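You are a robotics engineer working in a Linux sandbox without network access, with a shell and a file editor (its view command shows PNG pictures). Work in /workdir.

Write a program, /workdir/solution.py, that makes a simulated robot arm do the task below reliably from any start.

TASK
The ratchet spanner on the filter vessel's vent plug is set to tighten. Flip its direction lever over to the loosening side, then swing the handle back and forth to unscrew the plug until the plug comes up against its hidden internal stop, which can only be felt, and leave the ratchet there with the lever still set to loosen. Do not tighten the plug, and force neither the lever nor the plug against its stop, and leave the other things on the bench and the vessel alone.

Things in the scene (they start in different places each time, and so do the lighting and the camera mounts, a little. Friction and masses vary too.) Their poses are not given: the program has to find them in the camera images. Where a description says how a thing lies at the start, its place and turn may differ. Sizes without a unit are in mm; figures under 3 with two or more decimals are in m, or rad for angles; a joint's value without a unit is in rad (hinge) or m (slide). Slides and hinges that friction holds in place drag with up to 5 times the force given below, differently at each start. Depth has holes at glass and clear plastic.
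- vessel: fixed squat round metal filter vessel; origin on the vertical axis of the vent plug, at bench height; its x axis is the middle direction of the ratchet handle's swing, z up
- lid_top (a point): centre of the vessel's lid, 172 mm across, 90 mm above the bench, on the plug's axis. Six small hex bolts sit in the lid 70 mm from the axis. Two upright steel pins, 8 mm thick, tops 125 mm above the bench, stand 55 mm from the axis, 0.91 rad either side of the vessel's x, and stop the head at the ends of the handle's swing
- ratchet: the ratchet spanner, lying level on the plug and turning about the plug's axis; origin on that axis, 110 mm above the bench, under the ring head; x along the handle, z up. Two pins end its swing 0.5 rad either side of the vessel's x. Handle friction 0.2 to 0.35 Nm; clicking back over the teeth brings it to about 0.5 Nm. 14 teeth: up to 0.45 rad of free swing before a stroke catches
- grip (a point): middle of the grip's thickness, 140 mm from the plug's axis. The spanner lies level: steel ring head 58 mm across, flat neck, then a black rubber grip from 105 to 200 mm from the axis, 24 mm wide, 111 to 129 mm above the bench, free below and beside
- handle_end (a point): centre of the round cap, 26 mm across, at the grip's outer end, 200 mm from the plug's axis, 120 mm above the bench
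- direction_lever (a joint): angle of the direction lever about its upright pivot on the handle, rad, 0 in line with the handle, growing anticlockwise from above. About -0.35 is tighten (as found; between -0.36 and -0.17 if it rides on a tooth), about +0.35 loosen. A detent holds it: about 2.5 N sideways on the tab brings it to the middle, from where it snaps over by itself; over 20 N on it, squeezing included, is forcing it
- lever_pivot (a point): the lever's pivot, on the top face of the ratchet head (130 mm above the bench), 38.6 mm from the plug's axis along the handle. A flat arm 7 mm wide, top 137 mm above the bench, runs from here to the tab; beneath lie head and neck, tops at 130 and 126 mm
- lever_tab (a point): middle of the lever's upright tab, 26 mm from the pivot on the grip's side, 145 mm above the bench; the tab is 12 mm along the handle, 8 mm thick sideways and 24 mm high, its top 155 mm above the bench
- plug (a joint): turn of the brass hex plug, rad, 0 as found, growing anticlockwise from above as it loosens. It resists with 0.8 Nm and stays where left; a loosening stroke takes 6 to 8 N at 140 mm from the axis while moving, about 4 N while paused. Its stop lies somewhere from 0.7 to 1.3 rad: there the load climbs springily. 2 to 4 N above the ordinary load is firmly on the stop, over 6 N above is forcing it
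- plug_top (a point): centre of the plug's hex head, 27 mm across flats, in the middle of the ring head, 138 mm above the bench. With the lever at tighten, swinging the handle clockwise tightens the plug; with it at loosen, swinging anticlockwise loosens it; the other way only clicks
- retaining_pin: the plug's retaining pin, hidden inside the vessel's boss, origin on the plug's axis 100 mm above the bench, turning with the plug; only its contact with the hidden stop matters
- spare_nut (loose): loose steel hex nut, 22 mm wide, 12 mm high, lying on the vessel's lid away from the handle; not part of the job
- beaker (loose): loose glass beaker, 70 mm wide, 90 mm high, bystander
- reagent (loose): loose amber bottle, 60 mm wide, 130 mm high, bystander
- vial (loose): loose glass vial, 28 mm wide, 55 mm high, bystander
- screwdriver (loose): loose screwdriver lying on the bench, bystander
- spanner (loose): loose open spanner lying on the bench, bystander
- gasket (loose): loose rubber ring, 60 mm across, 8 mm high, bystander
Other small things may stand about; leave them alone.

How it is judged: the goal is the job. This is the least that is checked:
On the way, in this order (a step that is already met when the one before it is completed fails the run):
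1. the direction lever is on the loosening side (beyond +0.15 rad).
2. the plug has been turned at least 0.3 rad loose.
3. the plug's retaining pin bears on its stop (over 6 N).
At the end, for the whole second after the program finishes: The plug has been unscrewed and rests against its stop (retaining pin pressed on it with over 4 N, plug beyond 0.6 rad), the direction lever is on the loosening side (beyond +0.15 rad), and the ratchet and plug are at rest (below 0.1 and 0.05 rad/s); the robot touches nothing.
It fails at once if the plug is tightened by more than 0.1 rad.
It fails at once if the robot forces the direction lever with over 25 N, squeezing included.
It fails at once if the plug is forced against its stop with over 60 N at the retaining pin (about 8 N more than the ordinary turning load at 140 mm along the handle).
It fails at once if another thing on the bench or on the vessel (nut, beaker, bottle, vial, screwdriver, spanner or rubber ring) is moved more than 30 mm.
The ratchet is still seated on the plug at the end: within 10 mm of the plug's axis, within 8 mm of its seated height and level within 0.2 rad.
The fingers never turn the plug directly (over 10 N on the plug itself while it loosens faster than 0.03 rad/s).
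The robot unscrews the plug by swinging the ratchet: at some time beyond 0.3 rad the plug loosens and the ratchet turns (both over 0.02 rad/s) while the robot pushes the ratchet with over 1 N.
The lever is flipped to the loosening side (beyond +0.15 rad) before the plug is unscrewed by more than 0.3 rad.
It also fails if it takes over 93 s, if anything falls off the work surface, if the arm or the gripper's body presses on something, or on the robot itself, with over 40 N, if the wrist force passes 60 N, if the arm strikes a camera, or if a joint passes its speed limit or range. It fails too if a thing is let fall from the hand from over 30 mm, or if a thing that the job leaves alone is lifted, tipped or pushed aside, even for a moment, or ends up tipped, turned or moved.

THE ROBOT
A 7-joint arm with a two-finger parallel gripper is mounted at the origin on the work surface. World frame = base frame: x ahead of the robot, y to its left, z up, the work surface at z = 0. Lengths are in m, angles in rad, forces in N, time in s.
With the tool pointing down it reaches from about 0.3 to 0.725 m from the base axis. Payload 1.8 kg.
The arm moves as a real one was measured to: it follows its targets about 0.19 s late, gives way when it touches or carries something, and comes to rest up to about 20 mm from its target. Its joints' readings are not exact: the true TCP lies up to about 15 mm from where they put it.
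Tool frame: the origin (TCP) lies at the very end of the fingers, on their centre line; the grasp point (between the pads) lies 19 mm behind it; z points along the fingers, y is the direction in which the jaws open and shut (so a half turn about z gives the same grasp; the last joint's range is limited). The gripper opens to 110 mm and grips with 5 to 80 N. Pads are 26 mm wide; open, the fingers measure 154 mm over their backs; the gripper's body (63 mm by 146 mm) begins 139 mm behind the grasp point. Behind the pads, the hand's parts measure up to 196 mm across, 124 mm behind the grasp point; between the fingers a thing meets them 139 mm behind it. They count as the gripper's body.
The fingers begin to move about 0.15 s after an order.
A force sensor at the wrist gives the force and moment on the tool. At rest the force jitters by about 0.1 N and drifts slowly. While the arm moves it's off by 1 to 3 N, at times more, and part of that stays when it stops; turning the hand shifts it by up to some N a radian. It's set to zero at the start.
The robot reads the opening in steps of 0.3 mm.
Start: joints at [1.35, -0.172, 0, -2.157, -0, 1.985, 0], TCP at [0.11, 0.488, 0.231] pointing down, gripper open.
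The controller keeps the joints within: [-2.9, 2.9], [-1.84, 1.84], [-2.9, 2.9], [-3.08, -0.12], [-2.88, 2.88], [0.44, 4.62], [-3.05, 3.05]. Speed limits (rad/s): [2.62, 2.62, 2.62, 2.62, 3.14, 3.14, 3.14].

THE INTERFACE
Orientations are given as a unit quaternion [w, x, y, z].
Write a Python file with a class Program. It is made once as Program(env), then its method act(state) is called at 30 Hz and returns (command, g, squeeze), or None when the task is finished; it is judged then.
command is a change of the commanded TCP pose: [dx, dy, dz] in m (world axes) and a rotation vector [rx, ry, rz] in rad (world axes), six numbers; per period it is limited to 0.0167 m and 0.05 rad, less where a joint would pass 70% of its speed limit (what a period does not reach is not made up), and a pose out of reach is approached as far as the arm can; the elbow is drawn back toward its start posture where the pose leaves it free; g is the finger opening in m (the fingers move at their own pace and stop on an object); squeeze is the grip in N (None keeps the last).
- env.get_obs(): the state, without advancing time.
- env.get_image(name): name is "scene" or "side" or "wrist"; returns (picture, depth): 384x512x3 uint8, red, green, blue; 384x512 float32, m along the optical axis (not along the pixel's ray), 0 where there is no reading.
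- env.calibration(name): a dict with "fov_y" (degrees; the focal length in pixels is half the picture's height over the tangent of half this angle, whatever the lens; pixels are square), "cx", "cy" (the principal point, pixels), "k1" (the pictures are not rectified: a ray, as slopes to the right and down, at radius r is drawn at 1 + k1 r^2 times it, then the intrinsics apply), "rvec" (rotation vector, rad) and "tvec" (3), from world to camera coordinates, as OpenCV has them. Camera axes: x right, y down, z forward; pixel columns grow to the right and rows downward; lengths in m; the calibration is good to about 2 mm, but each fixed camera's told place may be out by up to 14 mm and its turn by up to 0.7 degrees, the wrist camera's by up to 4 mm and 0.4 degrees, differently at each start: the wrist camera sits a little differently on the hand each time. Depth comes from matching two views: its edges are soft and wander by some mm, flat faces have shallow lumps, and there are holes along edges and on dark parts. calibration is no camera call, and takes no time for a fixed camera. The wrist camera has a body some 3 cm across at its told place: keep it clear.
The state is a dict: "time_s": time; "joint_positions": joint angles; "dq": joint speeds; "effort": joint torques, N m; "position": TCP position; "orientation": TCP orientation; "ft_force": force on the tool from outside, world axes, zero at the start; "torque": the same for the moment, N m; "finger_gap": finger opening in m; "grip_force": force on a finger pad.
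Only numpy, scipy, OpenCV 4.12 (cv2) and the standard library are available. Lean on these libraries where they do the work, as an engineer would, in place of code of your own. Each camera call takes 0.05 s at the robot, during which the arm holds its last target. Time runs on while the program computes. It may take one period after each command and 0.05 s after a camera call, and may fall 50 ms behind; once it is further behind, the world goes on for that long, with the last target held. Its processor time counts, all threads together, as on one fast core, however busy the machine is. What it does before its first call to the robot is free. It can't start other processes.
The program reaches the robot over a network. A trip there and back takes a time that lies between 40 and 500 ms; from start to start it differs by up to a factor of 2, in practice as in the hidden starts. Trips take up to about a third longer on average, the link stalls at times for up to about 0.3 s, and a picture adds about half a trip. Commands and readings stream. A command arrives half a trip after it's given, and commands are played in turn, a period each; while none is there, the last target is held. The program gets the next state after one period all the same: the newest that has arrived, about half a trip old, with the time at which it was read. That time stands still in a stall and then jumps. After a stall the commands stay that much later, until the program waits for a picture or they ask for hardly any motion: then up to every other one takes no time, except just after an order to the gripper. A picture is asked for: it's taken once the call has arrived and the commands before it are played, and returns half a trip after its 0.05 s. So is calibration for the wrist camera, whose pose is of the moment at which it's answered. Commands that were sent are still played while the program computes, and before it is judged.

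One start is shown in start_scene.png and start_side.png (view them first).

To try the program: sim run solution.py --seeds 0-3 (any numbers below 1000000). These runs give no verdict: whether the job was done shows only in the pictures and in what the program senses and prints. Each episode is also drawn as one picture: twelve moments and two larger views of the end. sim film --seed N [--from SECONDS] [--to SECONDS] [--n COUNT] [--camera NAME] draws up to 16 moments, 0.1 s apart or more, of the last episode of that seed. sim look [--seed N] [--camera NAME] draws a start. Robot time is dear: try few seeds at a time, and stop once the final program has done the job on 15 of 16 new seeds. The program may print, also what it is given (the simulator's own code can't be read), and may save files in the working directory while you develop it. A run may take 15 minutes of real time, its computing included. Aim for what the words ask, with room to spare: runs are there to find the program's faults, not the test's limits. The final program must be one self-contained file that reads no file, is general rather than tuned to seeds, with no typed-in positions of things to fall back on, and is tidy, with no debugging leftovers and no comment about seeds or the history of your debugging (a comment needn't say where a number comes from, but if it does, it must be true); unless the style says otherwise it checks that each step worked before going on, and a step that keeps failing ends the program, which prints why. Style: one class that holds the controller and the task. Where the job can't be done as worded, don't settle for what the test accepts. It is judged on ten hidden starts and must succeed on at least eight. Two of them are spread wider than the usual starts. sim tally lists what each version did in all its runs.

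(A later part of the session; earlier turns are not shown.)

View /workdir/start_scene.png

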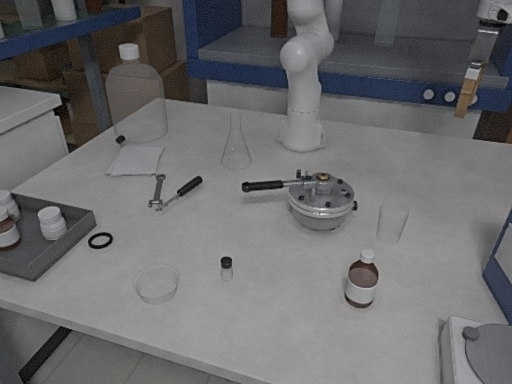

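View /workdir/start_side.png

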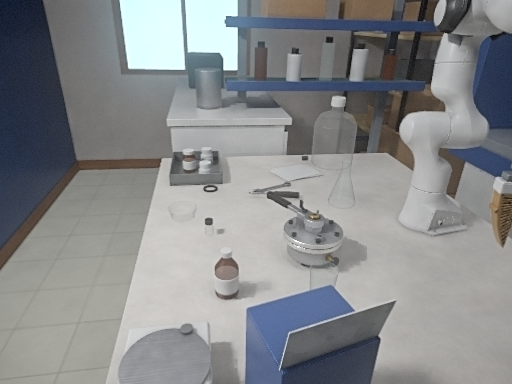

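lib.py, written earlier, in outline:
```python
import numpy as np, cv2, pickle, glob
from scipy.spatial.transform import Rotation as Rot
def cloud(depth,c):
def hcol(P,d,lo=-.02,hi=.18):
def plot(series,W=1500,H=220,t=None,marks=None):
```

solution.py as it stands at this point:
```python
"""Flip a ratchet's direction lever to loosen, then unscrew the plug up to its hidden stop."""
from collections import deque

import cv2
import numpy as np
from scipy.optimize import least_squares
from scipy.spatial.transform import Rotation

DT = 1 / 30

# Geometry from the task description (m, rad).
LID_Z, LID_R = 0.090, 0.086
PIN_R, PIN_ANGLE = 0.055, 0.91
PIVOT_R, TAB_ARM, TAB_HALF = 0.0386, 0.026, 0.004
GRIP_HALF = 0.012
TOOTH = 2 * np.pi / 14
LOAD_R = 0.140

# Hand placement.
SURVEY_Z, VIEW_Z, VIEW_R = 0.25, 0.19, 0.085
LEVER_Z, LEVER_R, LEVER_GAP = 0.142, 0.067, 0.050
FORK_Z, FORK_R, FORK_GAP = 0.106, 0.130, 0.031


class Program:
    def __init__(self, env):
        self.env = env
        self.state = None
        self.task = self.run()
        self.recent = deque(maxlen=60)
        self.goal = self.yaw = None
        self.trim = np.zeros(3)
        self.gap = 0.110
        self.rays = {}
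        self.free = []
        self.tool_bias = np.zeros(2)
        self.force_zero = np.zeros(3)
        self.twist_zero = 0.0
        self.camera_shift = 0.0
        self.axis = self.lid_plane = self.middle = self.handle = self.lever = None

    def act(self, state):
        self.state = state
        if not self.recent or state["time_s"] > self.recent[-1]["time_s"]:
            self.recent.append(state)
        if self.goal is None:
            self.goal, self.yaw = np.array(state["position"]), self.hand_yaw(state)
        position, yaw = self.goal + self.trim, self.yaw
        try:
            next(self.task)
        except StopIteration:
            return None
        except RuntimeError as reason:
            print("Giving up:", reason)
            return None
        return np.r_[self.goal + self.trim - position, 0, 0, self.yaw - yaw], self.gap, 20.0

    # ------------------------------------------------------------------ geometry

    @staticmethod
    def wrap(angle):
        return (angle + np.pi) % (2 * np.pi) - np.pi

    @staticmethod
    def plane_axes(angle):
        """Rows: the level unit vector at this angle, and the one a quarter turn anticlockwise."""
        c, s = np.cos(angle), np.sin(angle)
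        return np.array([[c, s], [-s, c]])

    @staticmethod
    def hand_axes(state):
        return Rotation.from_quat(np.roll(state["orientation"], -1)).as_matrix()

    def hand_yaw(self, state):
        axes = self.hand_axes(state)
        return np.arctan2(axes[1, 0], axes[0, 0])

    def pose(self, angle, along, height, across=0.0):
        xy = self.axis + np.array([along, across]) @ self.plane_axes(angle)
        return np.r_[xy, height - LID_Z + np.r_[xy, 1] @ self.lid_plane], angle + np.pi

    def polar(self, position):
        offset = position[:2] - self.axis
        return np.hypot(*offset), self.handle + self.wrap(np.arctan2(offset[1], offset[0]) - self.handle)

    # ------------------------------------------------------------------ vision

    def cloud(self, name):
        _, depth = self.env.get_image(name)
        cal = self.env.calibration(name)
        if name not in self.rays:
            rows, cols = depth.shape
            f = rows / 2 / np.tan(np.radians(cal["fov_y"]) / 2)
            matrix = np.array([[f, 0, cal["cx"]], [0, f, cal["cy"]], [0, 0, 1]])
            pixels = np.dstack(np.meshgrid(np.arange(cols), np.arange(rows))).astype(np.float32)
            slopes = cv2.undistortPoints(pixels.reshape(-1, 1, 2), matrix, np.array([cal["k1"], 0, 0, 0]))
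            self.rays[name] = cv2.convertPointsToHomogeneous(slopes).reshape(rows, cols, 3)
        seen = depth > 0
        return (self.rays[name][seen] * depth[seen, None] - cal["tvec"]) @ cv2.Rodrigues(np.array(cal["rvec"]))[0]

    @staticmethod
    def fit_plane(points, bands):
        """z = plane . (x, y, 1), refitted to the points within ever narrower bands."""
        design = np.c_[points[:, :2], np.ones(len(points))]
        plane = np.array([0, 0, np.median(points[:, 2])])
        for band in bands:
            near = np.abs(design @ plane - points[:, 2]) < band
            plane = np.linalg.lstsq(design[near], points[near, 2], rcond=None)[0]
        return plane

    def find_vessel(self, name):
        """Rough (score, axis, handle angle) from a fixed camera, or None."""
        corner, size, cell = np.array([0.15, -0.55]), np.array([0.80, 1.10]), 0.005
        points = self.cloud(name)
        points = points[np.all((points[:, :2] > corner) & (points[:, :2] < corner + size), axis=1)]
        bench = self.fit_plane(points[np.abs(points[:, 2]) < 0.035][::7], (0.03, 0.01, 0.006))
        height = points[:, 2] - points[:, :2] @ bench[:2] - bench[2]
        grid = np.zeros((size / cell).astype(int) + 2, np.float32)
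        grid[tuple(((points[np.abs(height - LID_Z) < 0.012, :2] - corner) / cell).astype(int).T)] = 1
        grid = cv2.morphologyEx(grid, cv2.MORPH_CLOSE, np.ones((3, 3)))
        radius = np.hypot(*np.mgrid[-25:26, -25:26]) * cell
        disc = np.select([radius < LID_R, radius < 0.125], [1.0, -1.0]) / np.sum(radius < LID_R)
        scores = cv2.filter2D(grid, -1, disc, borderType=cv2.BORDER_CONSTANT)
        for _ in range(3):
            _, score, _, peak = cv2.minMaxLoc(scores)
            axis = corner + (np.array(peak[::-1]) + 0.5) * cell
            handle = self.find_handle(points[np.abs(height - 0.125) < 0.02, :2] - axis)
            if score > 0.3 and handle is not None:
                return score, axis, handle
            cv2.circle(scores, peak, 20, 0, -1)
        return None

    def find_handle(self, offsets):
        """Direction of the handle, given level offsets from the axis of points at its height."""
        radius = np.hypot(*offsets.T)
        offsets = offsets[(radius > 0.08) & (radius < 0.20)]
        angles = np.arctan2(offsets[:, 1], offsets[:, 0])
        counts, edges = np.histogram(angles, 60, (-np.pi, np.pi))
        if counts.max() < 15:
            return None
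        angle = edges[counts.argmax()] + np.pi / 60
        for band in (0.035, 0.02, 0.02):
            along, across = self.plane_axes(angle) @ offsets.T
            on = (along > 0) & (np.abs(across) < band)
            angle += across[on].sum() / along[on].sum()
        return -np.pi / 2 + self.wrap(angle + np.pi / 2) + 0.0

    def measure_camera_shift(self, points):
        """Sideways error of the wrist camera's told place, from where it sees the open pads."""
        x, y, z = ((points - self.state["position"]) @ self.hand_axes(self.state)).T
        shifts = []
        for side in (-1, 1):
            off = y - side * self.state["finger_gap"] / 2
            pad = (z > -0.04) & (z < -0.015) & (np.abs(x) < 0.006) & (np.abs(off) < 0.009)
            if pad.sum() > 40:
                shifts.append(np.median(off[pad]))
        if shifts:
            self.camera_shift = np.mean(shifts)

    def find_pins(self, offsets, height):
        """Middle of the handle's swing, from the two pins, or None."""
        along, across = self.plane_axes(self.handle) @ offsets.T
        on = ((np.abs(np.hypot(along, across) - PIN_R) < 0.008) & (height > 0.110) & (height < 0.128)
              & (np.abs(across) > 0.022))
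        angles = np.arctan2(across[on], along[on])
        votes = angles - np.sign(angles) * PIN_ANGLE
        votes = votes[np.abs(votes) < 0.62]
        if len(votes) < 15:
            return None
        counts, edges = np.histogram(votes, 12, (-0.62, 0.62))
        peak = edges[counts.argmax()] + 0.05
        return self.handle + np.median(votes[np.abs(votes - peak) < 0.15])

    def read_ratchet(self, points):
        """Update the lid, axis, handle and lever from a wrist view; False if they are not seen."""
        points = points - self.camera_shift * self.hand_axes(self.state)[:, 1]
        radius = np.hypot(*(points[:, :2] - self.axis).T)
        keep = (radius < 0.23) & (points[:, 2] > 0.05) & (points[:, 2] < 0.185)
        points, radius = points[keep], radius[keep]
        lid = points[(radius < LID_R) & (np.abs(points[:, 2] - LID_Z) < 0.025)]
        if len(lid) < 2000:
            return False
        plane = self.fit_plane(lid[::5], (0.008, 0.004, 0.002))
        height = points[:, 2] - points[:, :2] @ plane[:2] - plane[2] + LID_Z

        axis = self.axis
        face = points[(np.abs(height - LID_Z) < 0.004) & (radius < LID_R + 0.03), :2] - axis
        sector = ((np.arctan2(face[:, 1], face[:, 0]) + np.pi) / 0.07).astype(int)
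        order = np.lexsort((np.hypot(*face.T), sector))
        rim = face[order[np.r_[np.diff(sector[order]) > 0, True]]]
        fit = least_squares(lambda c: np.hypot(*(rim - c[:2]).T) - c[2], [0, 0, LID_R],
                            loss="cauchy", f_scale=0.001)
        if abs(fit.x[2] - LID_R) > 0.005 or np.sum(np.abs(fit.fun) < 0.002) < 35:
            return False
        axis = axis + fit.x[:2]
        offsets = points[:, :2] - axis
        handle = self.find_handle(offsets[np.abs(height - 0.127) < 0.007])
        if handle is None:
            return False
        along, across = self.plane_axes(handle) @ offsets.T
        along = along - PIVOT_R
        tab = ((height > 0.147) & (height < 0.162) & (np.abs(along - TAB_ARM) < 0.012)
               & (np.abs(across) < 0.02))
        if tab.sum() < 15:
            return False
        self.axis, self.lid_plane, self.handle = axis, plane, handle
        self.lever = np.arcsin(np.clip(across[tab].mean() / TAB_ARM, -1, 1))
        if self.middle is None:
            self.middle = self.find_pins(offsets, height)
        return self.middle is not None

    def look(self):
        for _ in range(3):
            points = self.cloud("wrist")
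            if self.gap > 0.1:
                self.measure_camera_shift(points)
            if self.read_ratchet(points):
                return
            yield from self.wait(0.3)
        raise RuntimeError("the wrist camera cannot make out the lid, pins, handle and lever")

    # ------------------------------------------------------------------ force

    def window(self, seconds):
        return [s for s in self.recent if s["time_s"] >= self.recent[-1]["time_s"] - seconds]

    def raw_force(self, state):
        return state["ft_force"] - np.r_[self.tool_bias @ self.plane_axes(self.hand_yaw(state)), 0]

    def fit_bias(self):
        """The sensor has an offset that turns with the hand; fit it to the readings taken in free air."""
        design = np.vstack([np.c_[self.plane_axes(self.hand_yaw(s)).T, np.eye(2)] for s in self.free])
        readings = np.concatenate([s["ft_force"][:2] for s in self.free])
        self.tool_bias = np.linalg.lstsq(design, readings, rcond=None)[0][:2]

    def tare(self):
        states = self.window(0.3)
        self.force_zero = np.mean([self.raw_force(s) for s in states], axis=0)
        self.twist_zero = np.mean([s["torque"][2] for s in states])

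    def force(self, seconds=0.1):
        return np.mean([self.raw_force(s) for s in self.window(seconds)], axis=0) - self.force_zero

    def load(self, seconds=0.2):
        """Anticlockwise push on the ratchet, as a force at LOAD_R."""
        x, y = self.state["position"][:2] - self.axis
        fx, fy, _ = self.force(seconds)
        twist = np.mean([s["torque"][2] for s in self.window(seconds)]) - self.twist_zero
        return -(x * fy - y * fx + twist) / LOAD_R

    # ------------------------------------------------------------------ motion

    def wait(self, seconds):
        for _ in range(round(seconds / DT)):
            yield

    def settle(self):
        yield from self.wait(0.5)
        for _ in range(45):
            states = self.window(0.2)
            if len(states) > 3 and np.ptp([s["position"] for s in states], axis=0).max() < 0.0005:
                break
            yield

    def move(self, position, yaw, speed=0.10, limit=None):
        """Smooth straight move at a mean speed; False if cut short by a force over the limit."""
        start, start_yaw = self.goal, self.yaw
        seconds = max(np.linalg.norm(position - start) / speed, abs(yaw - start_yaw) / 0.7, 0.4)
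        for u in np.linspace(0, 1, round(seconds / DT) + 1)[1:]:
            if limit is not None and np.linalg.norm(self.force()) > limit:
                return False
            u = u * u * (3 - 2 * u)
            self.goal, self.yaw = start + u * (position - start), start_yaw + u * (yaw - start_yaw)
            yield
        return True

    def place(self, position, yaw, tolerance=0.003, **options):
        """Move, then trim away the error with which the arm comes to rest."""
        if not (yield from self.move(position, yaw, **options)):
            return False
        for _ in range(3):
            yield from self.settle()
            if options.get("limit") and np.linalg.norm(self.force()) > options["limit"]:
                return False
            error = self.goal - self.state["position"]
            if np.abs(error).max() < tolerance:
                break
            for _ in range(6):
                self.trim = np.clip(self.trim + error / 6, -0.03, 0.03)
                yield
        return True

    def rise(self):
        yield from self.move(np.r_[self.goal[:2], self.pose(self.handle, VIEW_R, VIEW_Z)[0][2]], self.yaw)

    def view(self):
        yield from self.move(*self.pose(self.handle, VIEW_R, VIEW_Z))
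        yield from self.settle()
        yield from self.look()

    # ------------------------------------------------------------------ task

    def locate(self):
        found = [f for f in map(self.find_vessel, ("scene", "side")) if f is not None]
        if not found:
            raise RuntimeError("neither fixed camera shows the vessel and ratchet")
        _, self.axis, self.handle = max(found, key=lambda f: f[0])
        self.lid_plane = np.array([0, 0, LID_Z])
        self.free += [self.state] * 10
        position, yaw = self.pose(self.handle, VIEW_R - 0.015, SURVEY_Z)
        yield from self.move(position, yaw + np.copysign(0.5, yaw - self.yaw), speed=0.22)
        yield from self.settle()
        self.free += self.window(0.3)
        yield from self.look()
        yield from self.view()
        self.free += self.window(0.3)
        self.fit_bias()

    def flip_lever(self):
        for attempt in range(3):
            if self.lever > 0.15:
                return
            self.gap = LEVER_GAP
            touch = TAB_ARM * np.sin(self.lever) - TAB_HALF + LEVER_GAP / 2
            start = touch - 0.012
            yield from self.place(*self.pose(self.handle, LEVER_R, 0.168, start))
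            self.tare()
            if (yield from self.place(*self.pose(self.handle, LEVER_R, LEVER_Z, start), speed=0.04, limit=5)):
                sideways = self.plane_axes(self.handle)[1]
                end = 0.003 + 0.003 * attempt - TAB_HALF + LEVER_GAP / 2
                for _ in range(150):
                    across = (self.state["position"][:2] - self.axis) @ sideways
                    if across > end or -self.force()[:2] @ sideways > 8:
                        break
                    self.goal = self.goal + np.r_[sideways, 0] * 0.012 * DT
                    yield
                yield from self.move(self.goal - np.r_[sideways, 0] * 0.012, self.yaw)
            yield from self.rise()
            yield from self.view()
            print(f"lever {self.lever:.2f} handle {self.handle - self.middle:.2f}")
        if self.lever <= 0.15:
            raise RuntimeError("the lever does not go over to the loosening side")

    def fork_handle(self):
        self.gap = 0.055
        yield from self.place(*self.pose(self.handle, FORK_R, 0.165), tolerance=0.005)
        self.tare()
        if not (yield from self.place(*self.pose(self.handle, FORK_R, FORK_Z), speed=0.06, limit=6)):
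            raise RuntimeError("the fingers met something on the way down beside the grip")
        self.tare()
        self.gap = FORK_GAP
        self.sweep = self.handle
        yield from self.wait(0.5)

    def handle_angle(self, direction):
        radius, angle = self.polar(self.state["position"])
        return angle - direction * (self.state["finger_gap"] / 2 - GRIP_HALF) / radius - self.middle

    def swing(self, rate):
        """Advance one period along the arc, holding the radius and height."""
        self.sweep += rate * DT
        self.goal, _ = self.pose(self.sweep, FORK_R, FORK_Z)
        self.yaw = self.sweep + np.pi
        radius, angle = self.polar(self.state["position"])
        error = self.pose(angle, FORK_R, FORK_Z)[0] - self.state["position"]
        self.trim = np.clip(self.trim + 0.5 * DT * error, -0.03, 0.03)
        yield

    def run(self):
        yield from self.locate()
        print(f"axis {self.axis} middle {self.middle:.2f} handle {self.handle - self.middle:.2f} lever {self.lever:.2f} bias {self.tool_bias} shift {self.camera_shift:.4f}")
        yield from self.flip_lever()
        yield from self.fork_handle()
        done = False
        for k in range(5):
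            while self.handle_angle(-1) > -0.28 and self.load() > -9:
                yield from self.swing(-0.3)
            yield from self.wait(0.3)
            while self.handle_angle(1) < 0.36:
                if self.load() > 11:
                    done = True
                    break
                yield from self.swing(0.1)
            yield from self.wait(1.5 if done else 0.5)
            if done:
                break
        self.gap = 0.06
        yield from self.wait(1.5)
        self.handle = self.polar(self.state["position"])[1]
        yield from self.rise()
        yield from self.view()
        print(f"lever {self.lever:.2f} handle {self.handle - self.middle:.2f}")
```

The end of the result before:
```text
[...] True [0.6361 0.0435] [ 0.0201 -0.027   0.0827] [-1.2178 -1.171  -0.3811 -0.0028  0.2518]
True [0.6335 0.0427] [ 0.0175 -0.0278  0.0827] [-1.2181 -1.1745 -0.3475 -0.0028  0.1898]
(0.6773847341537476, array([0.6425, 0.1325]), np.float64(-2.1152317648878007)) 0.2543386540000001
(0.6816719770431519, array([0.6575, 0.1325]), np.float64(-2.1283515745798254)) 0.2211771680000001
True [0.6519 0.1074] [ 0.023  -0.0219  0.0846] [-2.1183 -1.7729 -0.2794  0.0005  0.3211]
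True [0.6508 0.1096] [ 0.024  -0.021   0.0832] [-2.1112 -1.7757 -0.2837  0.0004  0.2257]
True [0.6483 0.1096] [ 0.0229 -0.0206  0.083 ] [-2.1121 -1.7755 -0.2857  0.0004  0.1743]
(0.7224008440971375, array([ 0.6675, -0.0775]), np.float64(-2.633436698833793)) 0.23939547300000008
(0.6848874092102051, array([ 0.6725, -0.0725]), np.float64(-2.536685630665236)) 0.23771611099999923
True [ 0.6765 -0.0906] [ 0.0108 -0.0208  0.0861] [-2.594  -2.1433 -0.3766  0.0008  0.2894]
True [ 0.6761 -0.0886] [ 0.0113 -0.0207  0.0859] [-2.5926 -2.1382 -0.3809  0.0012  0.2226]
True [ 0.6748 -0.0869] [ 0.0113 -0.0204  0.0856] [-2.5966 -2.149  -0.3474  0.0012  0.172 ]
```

```bash
cd /workdir; sed -i 's/np.copysign(0.5, yaw - self.yaw)/np.copysign(0.5, self.yaw - yaw)/' solution.py
cat solution.py tail.py > dev.py; sim run dev.py --seeds 0-1
cat > pl.py <<'E'
from lib import *
import sys
pl=[]
for n in sys.argv[2:]:
    log,pics,views=pickle.load(open(f'data/r_{n}.pkl','rb'))
    t0,t1=map(float,sys.argv[1].split(':'))
    log=[l for l in log if t0<l['st']['time_s']<t1]
    g=lambda k:np.array([l[k] for l in log]); s=lambda k:np.array([l['st'][k] for l in log]); t=s('time_s')
    pl+=[(n+' load, smooth, pad',t,[g('load'),g('load2'),s('grip_force')]),('F',t,list(g('F').T)),('ang cmd',t,[g('ang'),g('cang')]),('r h gap',t,[g('r')*1e3,np.clip(g('h'),0,.2)*1e3,s('finger_gap')*1e3])]
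cv2.imwrite('p.png',plot(pl,W=1800,H=200))
E
```

```text
seed 0: ran (31.47 s, 0.07 s of it while the program computed)
  peaks (forces smoothed over 0.04 s; joint_speed as a share of its limit): {'wrist_N': 2.66, 'joint_speed': 0.26}
  printed:
       view t=5.2 axis [ 0.6764 -0.0915] handle -0.452 lever -0.35
       view t=6.8 axis [ 0.6745 -0.0892] handle -0.445 lever -0.41
    axis [ 0.67448318 -0.08915217] middle -2.14 handle -0.45 lever -0.41 bias [4.84177999 0.14634087] shift 0.0013
       view t=14.7 axis [ 0.6741 -0.0893] handle -0.243 lever -0.24
    lever -0.24 handle -0.24
       view t=21.9 axis [ 0.6741 -0.0905] handle 0.023 lever -0.33
    lever -0.33 handle 0.02
       view t=29.9 axis [ 0.6738 -0.092 ] handle 0.327 lever -0.24
    lever -0.24 handle 0.33
    Giving up: the lever does not go over to the loosening side
       log 22495096
seed 1: ran (33.18 s, 0.12 s of it while the program computed)
  peaks (forces smoothed over 0.04 s; joint_speed as a share of its limit): {'wrist_N': 1.82, 'joint_speed': 0.32}
  printed:
       view t=4.6 axis [0.6352 0.0413] handle -0.035 lever -0.36
       view t=6.4 axis [0.635  0.0418] handle -0.043 lever -0.34
    axis [0.63502104 0.0417596 ] middle -1.17 handle -0.04 lever -0.34 bias [-2.24931108 -3.07399847] shift -0.0028
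       view t=16.0 axis [0.6344 0.042 ] handle 0.121 lever -0.21
    lever -0.21 handle 0.12
       view t=24.5 axis [0.6346 0.042 ] handle 0.300 lever -0.19
    lever -0.19 handle 0.30
       view t=31.6 axis [0.6357 0.0413] handle 0.506 lever -0.25
    lever -0.25 handle 0.51
    Giving up: the lever does not go over to the loosening side
       log 22495455
seed 0 drawn, picture: /workdir/pics/film_9_0.png
seed 1 drawn, picture: /workdir/pics/film_9_1.png
2 run
```

```bash
cd /workdir; python3 pl.py 6:34 22495096 22495455
```

View /workdir/p.png

View /workdir/pics/film_9_1.png

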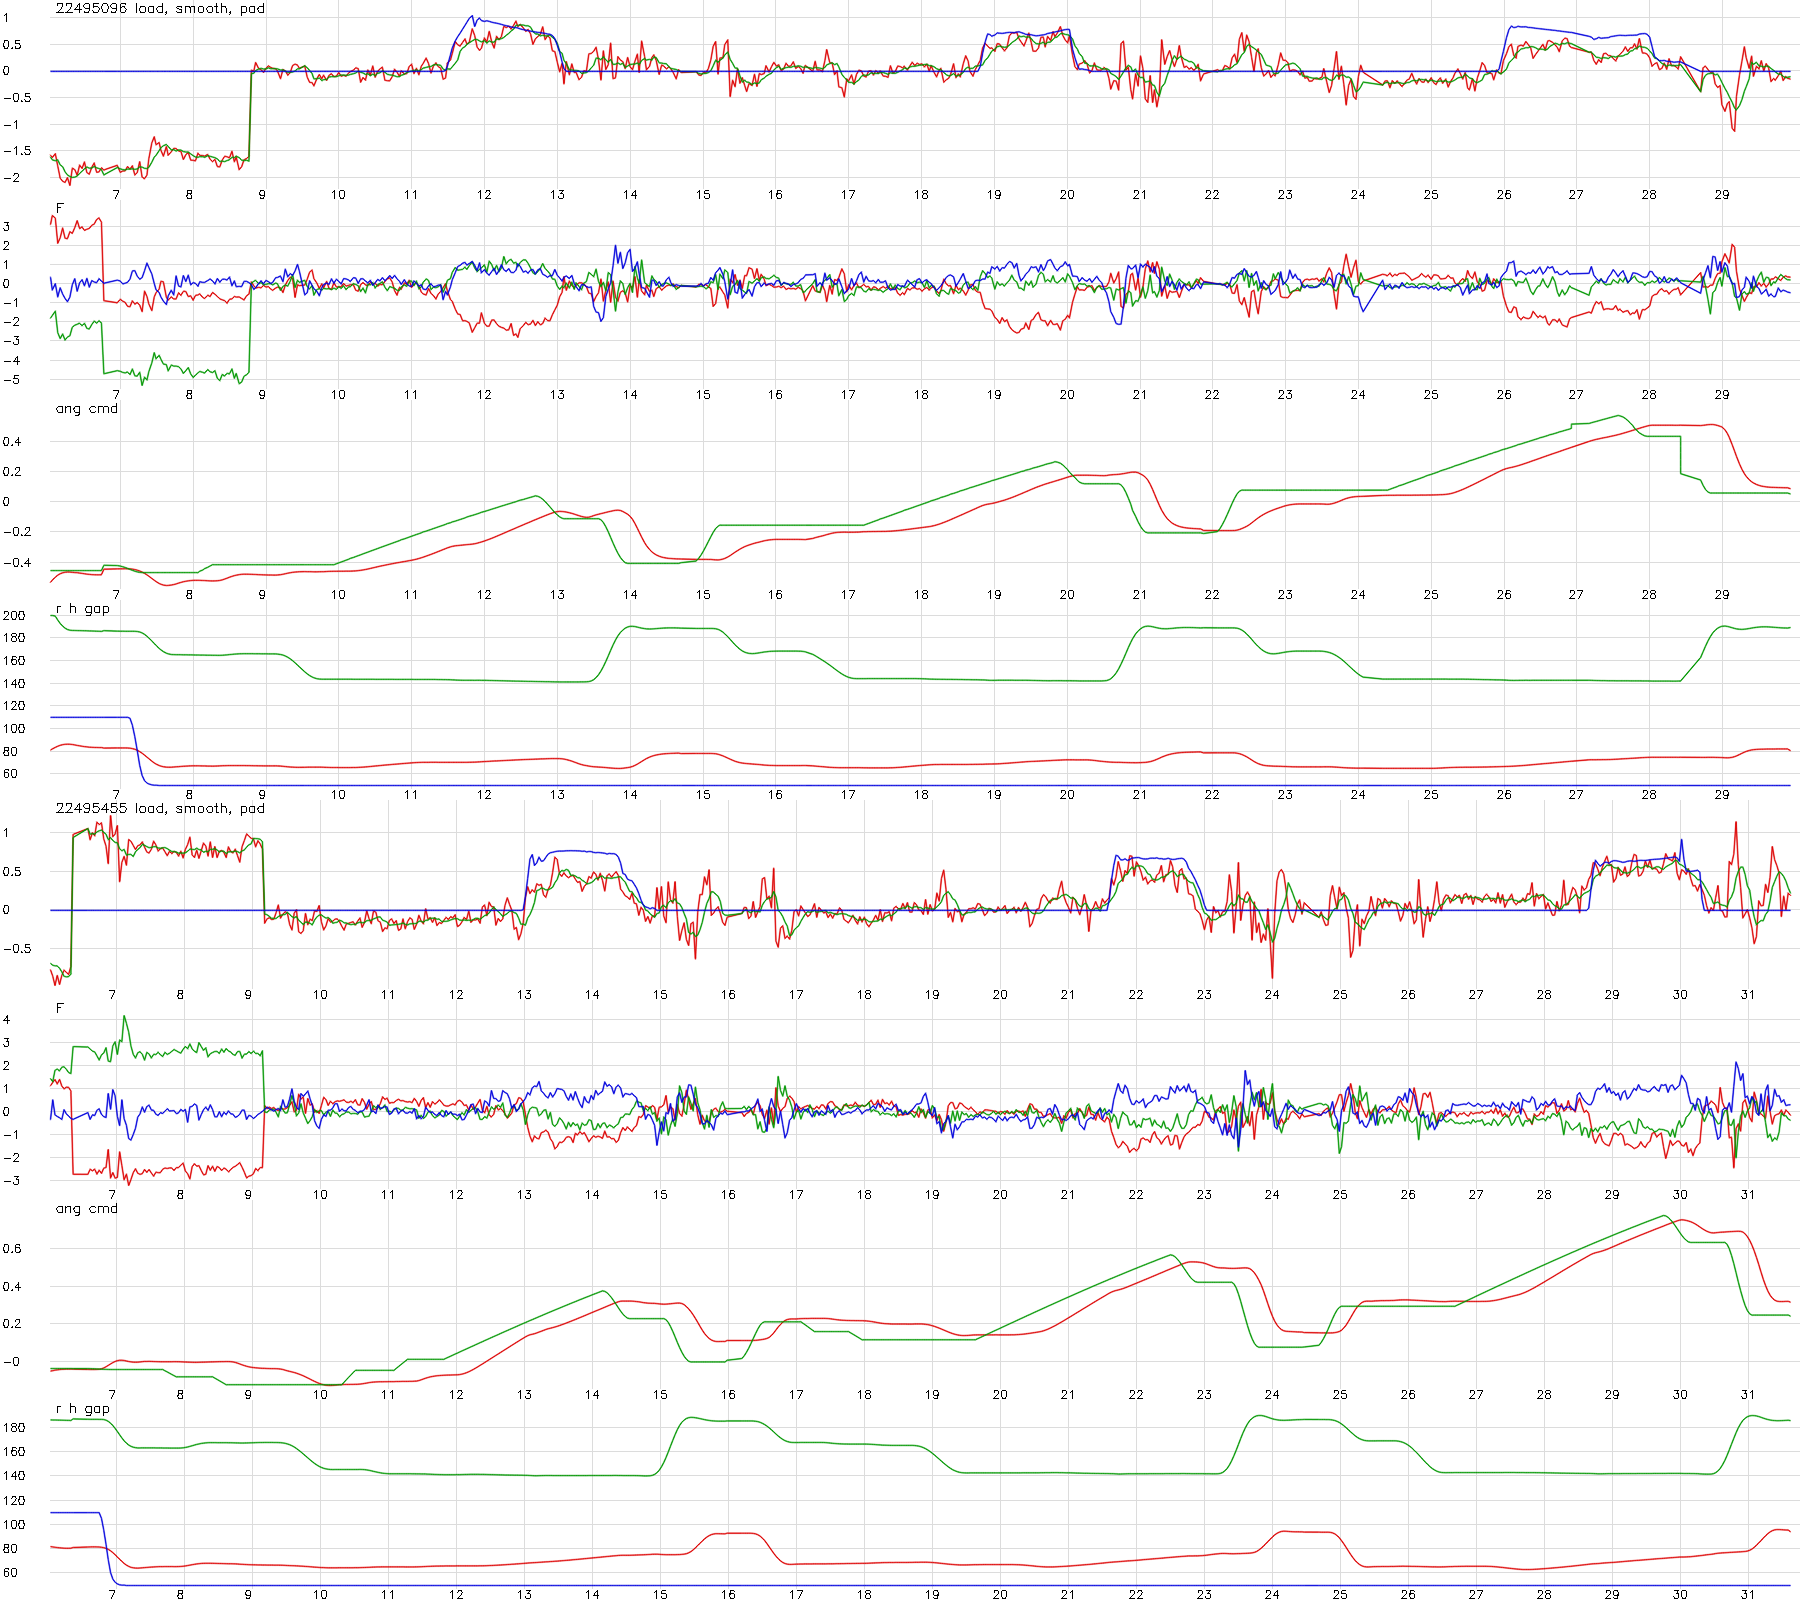

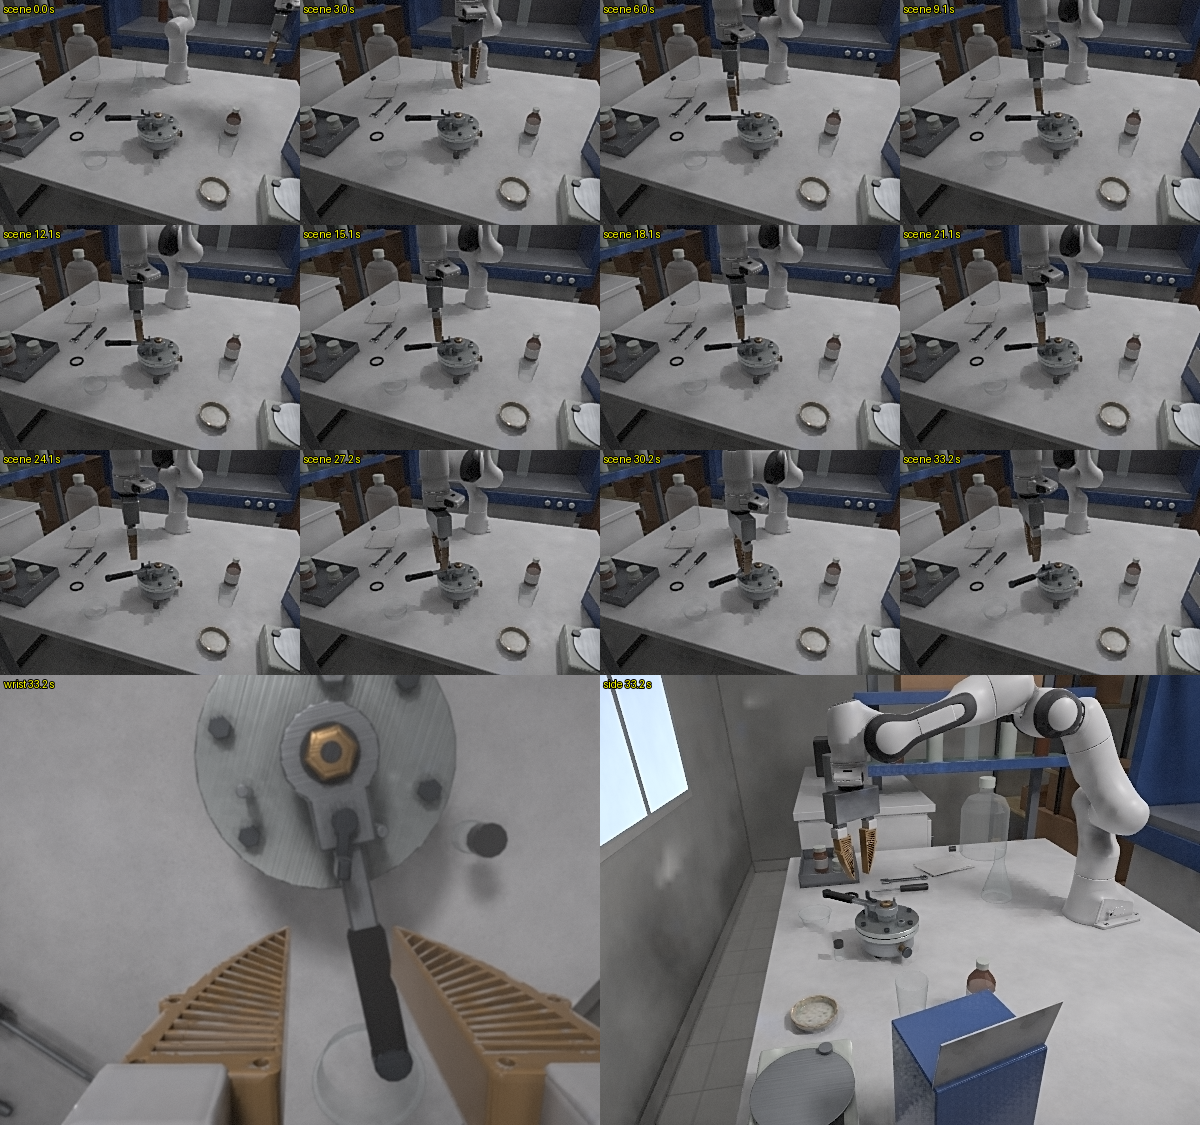

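```bash
cd /workdir; python3 - <<'E'
s=open('solution.py').read()
a=s.index('    def flip_lever'); 
s=s[:a]+'''    def flip_lever(self):
        arc = (LEVER_R, LEVER_Z, LEVER_GAP / 2)
        for attempt in range(3):
            if self.lever > 0.1:
                return
            self.gap = LEVER_GAP
            self.sweep = self.handle + (TAB_ARM * np.sin(self.lever) - TAB_HALF - 0.011) / (PIVOT_R + TAB_ARM)
            yield from self.place(*self.pose(self.sweep, LEVER_R, 0.168, LEVER_GAP / 2))
            self.tare()
            if (yield from self.place(*self.pose(self.sweep, *arc), speed=0.04, limit=5)):
                end = 0.5 + 0.04 * attempt
                while self.pad_angle(1) < end and np.linalg.norm(self.force()) < 6 and self.sweep < self.middle + 1:
                    yield from self.swing(0.3 if self.pad_angle(1) < 0.3 else 0.18, *arc)
                for _ in range(9):
                    yield from self.swing(-0.6, *arc)
            yield from self.rise()
            self.handle = self.middle + 0.5
            yield from self.view()
        if self.lever <= 0.1:
            raise RuntimeError("the lever does not go over to the loosening side")

    def fork_handle(self):
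        self.gap = 0.055
        yield from self.place(*self.pose(self.handle, FORK_R, 0.165))
        self.tare()
        if not (yield from self.place(*self.pose(self.handle, FORK_R, FORK_Z), speed=0.06, limit=6)):
            raise RuntimeError("the fingers met something on the way down beside the grip")
        self.tare()
        self.gap = FORK_GAP
        self.sweep = self.handle
        yield from self.wait(0.5)

    def pad_angle(self, direction):
        radius, angle = self.polar(self.state["position"])
        return angle - direction * np.arcsin(self.state["finger_gap"] / 2 / radius) - self.middle

    def handle_angle(self, direction):
        return self.pad_angle(direction) + direction * GRIP_HALF / FORK_R

    def swing(self, rate, along=FORK_R, height=FORK_Z, across=0.0):
        """Advance one period along the arc, holding the radius and height."""
        self.sweep += rate * DT
        self.goal, self.yaw = self.pose(self.sweep, along, height, across)
        _, angle = self.polar(self.state["position"])
        error = self.pose(angle, np.hypot(along, across), height)[0] - self.state["position"]
        self.trim = np.clip(self.trim + 0.5 * DT * error, -0.03, 0.03)
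        yield

'''+s[s.index('    def run(self)'):]
s=s.replace("tolerance=0.003, **options","**options").replace("if np.abs(error).max() < tolerance:","if np.hypot(*error[:2]) < 0.005 and abs(error[2]) < 0.003:")
open('solution.py','w').write(s)
E
cat solution.py tail.py > dev.py; sim run dev.py --seeds 0-1 | tee out.txt; python3 pl.py 6:94 $(grep -oP 'log \K\d+' out.txt)
```

View /workdir/p.png

```text
seed 0: ran (86.81 s, 0.21 s of it while the program computed)
  peaks (forces smoothed over 0.04 s; joint_speed as a share of its limit): {'wrist_N': 12.71, 'joint_speed': 0.3}
  printed:
       view t=5.2 axis [ 0.6764 -0.0915] handle -0.452 lever -0.35
       view t=6.8 axis [ 0.6745 -0.0893] handle -0.445 lever -0.43
    axis [ 0.67450834 -0.08927722] middle -2.14 handle -0.44 lever -0.43 bias [4.85341285 0.18776108] shift 0.0011
       view t=16.4 axis [ 0.6741 -0.0941] handle 0.507 lever 0.30
       view t=85.2 axis [ 0.6733 -0.0921] handle -0.102 lever 0.21
    lever 0.21 handle -0.10
       log 22521128
seed 1: ran (55.23 s, 0.12 s of it while the program computed)
  peaks (forces smoothed over 0.04 s; joint_speed as a share of its limit): {'wrist_N': 14.24, 'joint_speed': 0.33}
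  printed:
       view t=4.6 axis [0.6352 0.0413] handle -0.035 lever -0.36
       view t=6.3 axis [0.6354 0.0418] handle -0.044 lever -0.33
    axis [0.6353513  0.04184111] middle -1.17 handle -0.04 lever -0.33 bias [-2.14855576 -2.84784896] shift -0.0031
       view t=14.3 axis [0.6364 0.0418] handle 0.506 lever 0.36
       view t=53.6 axis [0.6356 0.0417] handle 0.181 lever 0.32
    lever 0.32 handle 0.18
       log 22513991
seed 0 drawn, picture: /workdir/pics/film_11_0.png
seed 1 drawn, picture: /workdir/pics/film_11_1.png
2 run
```

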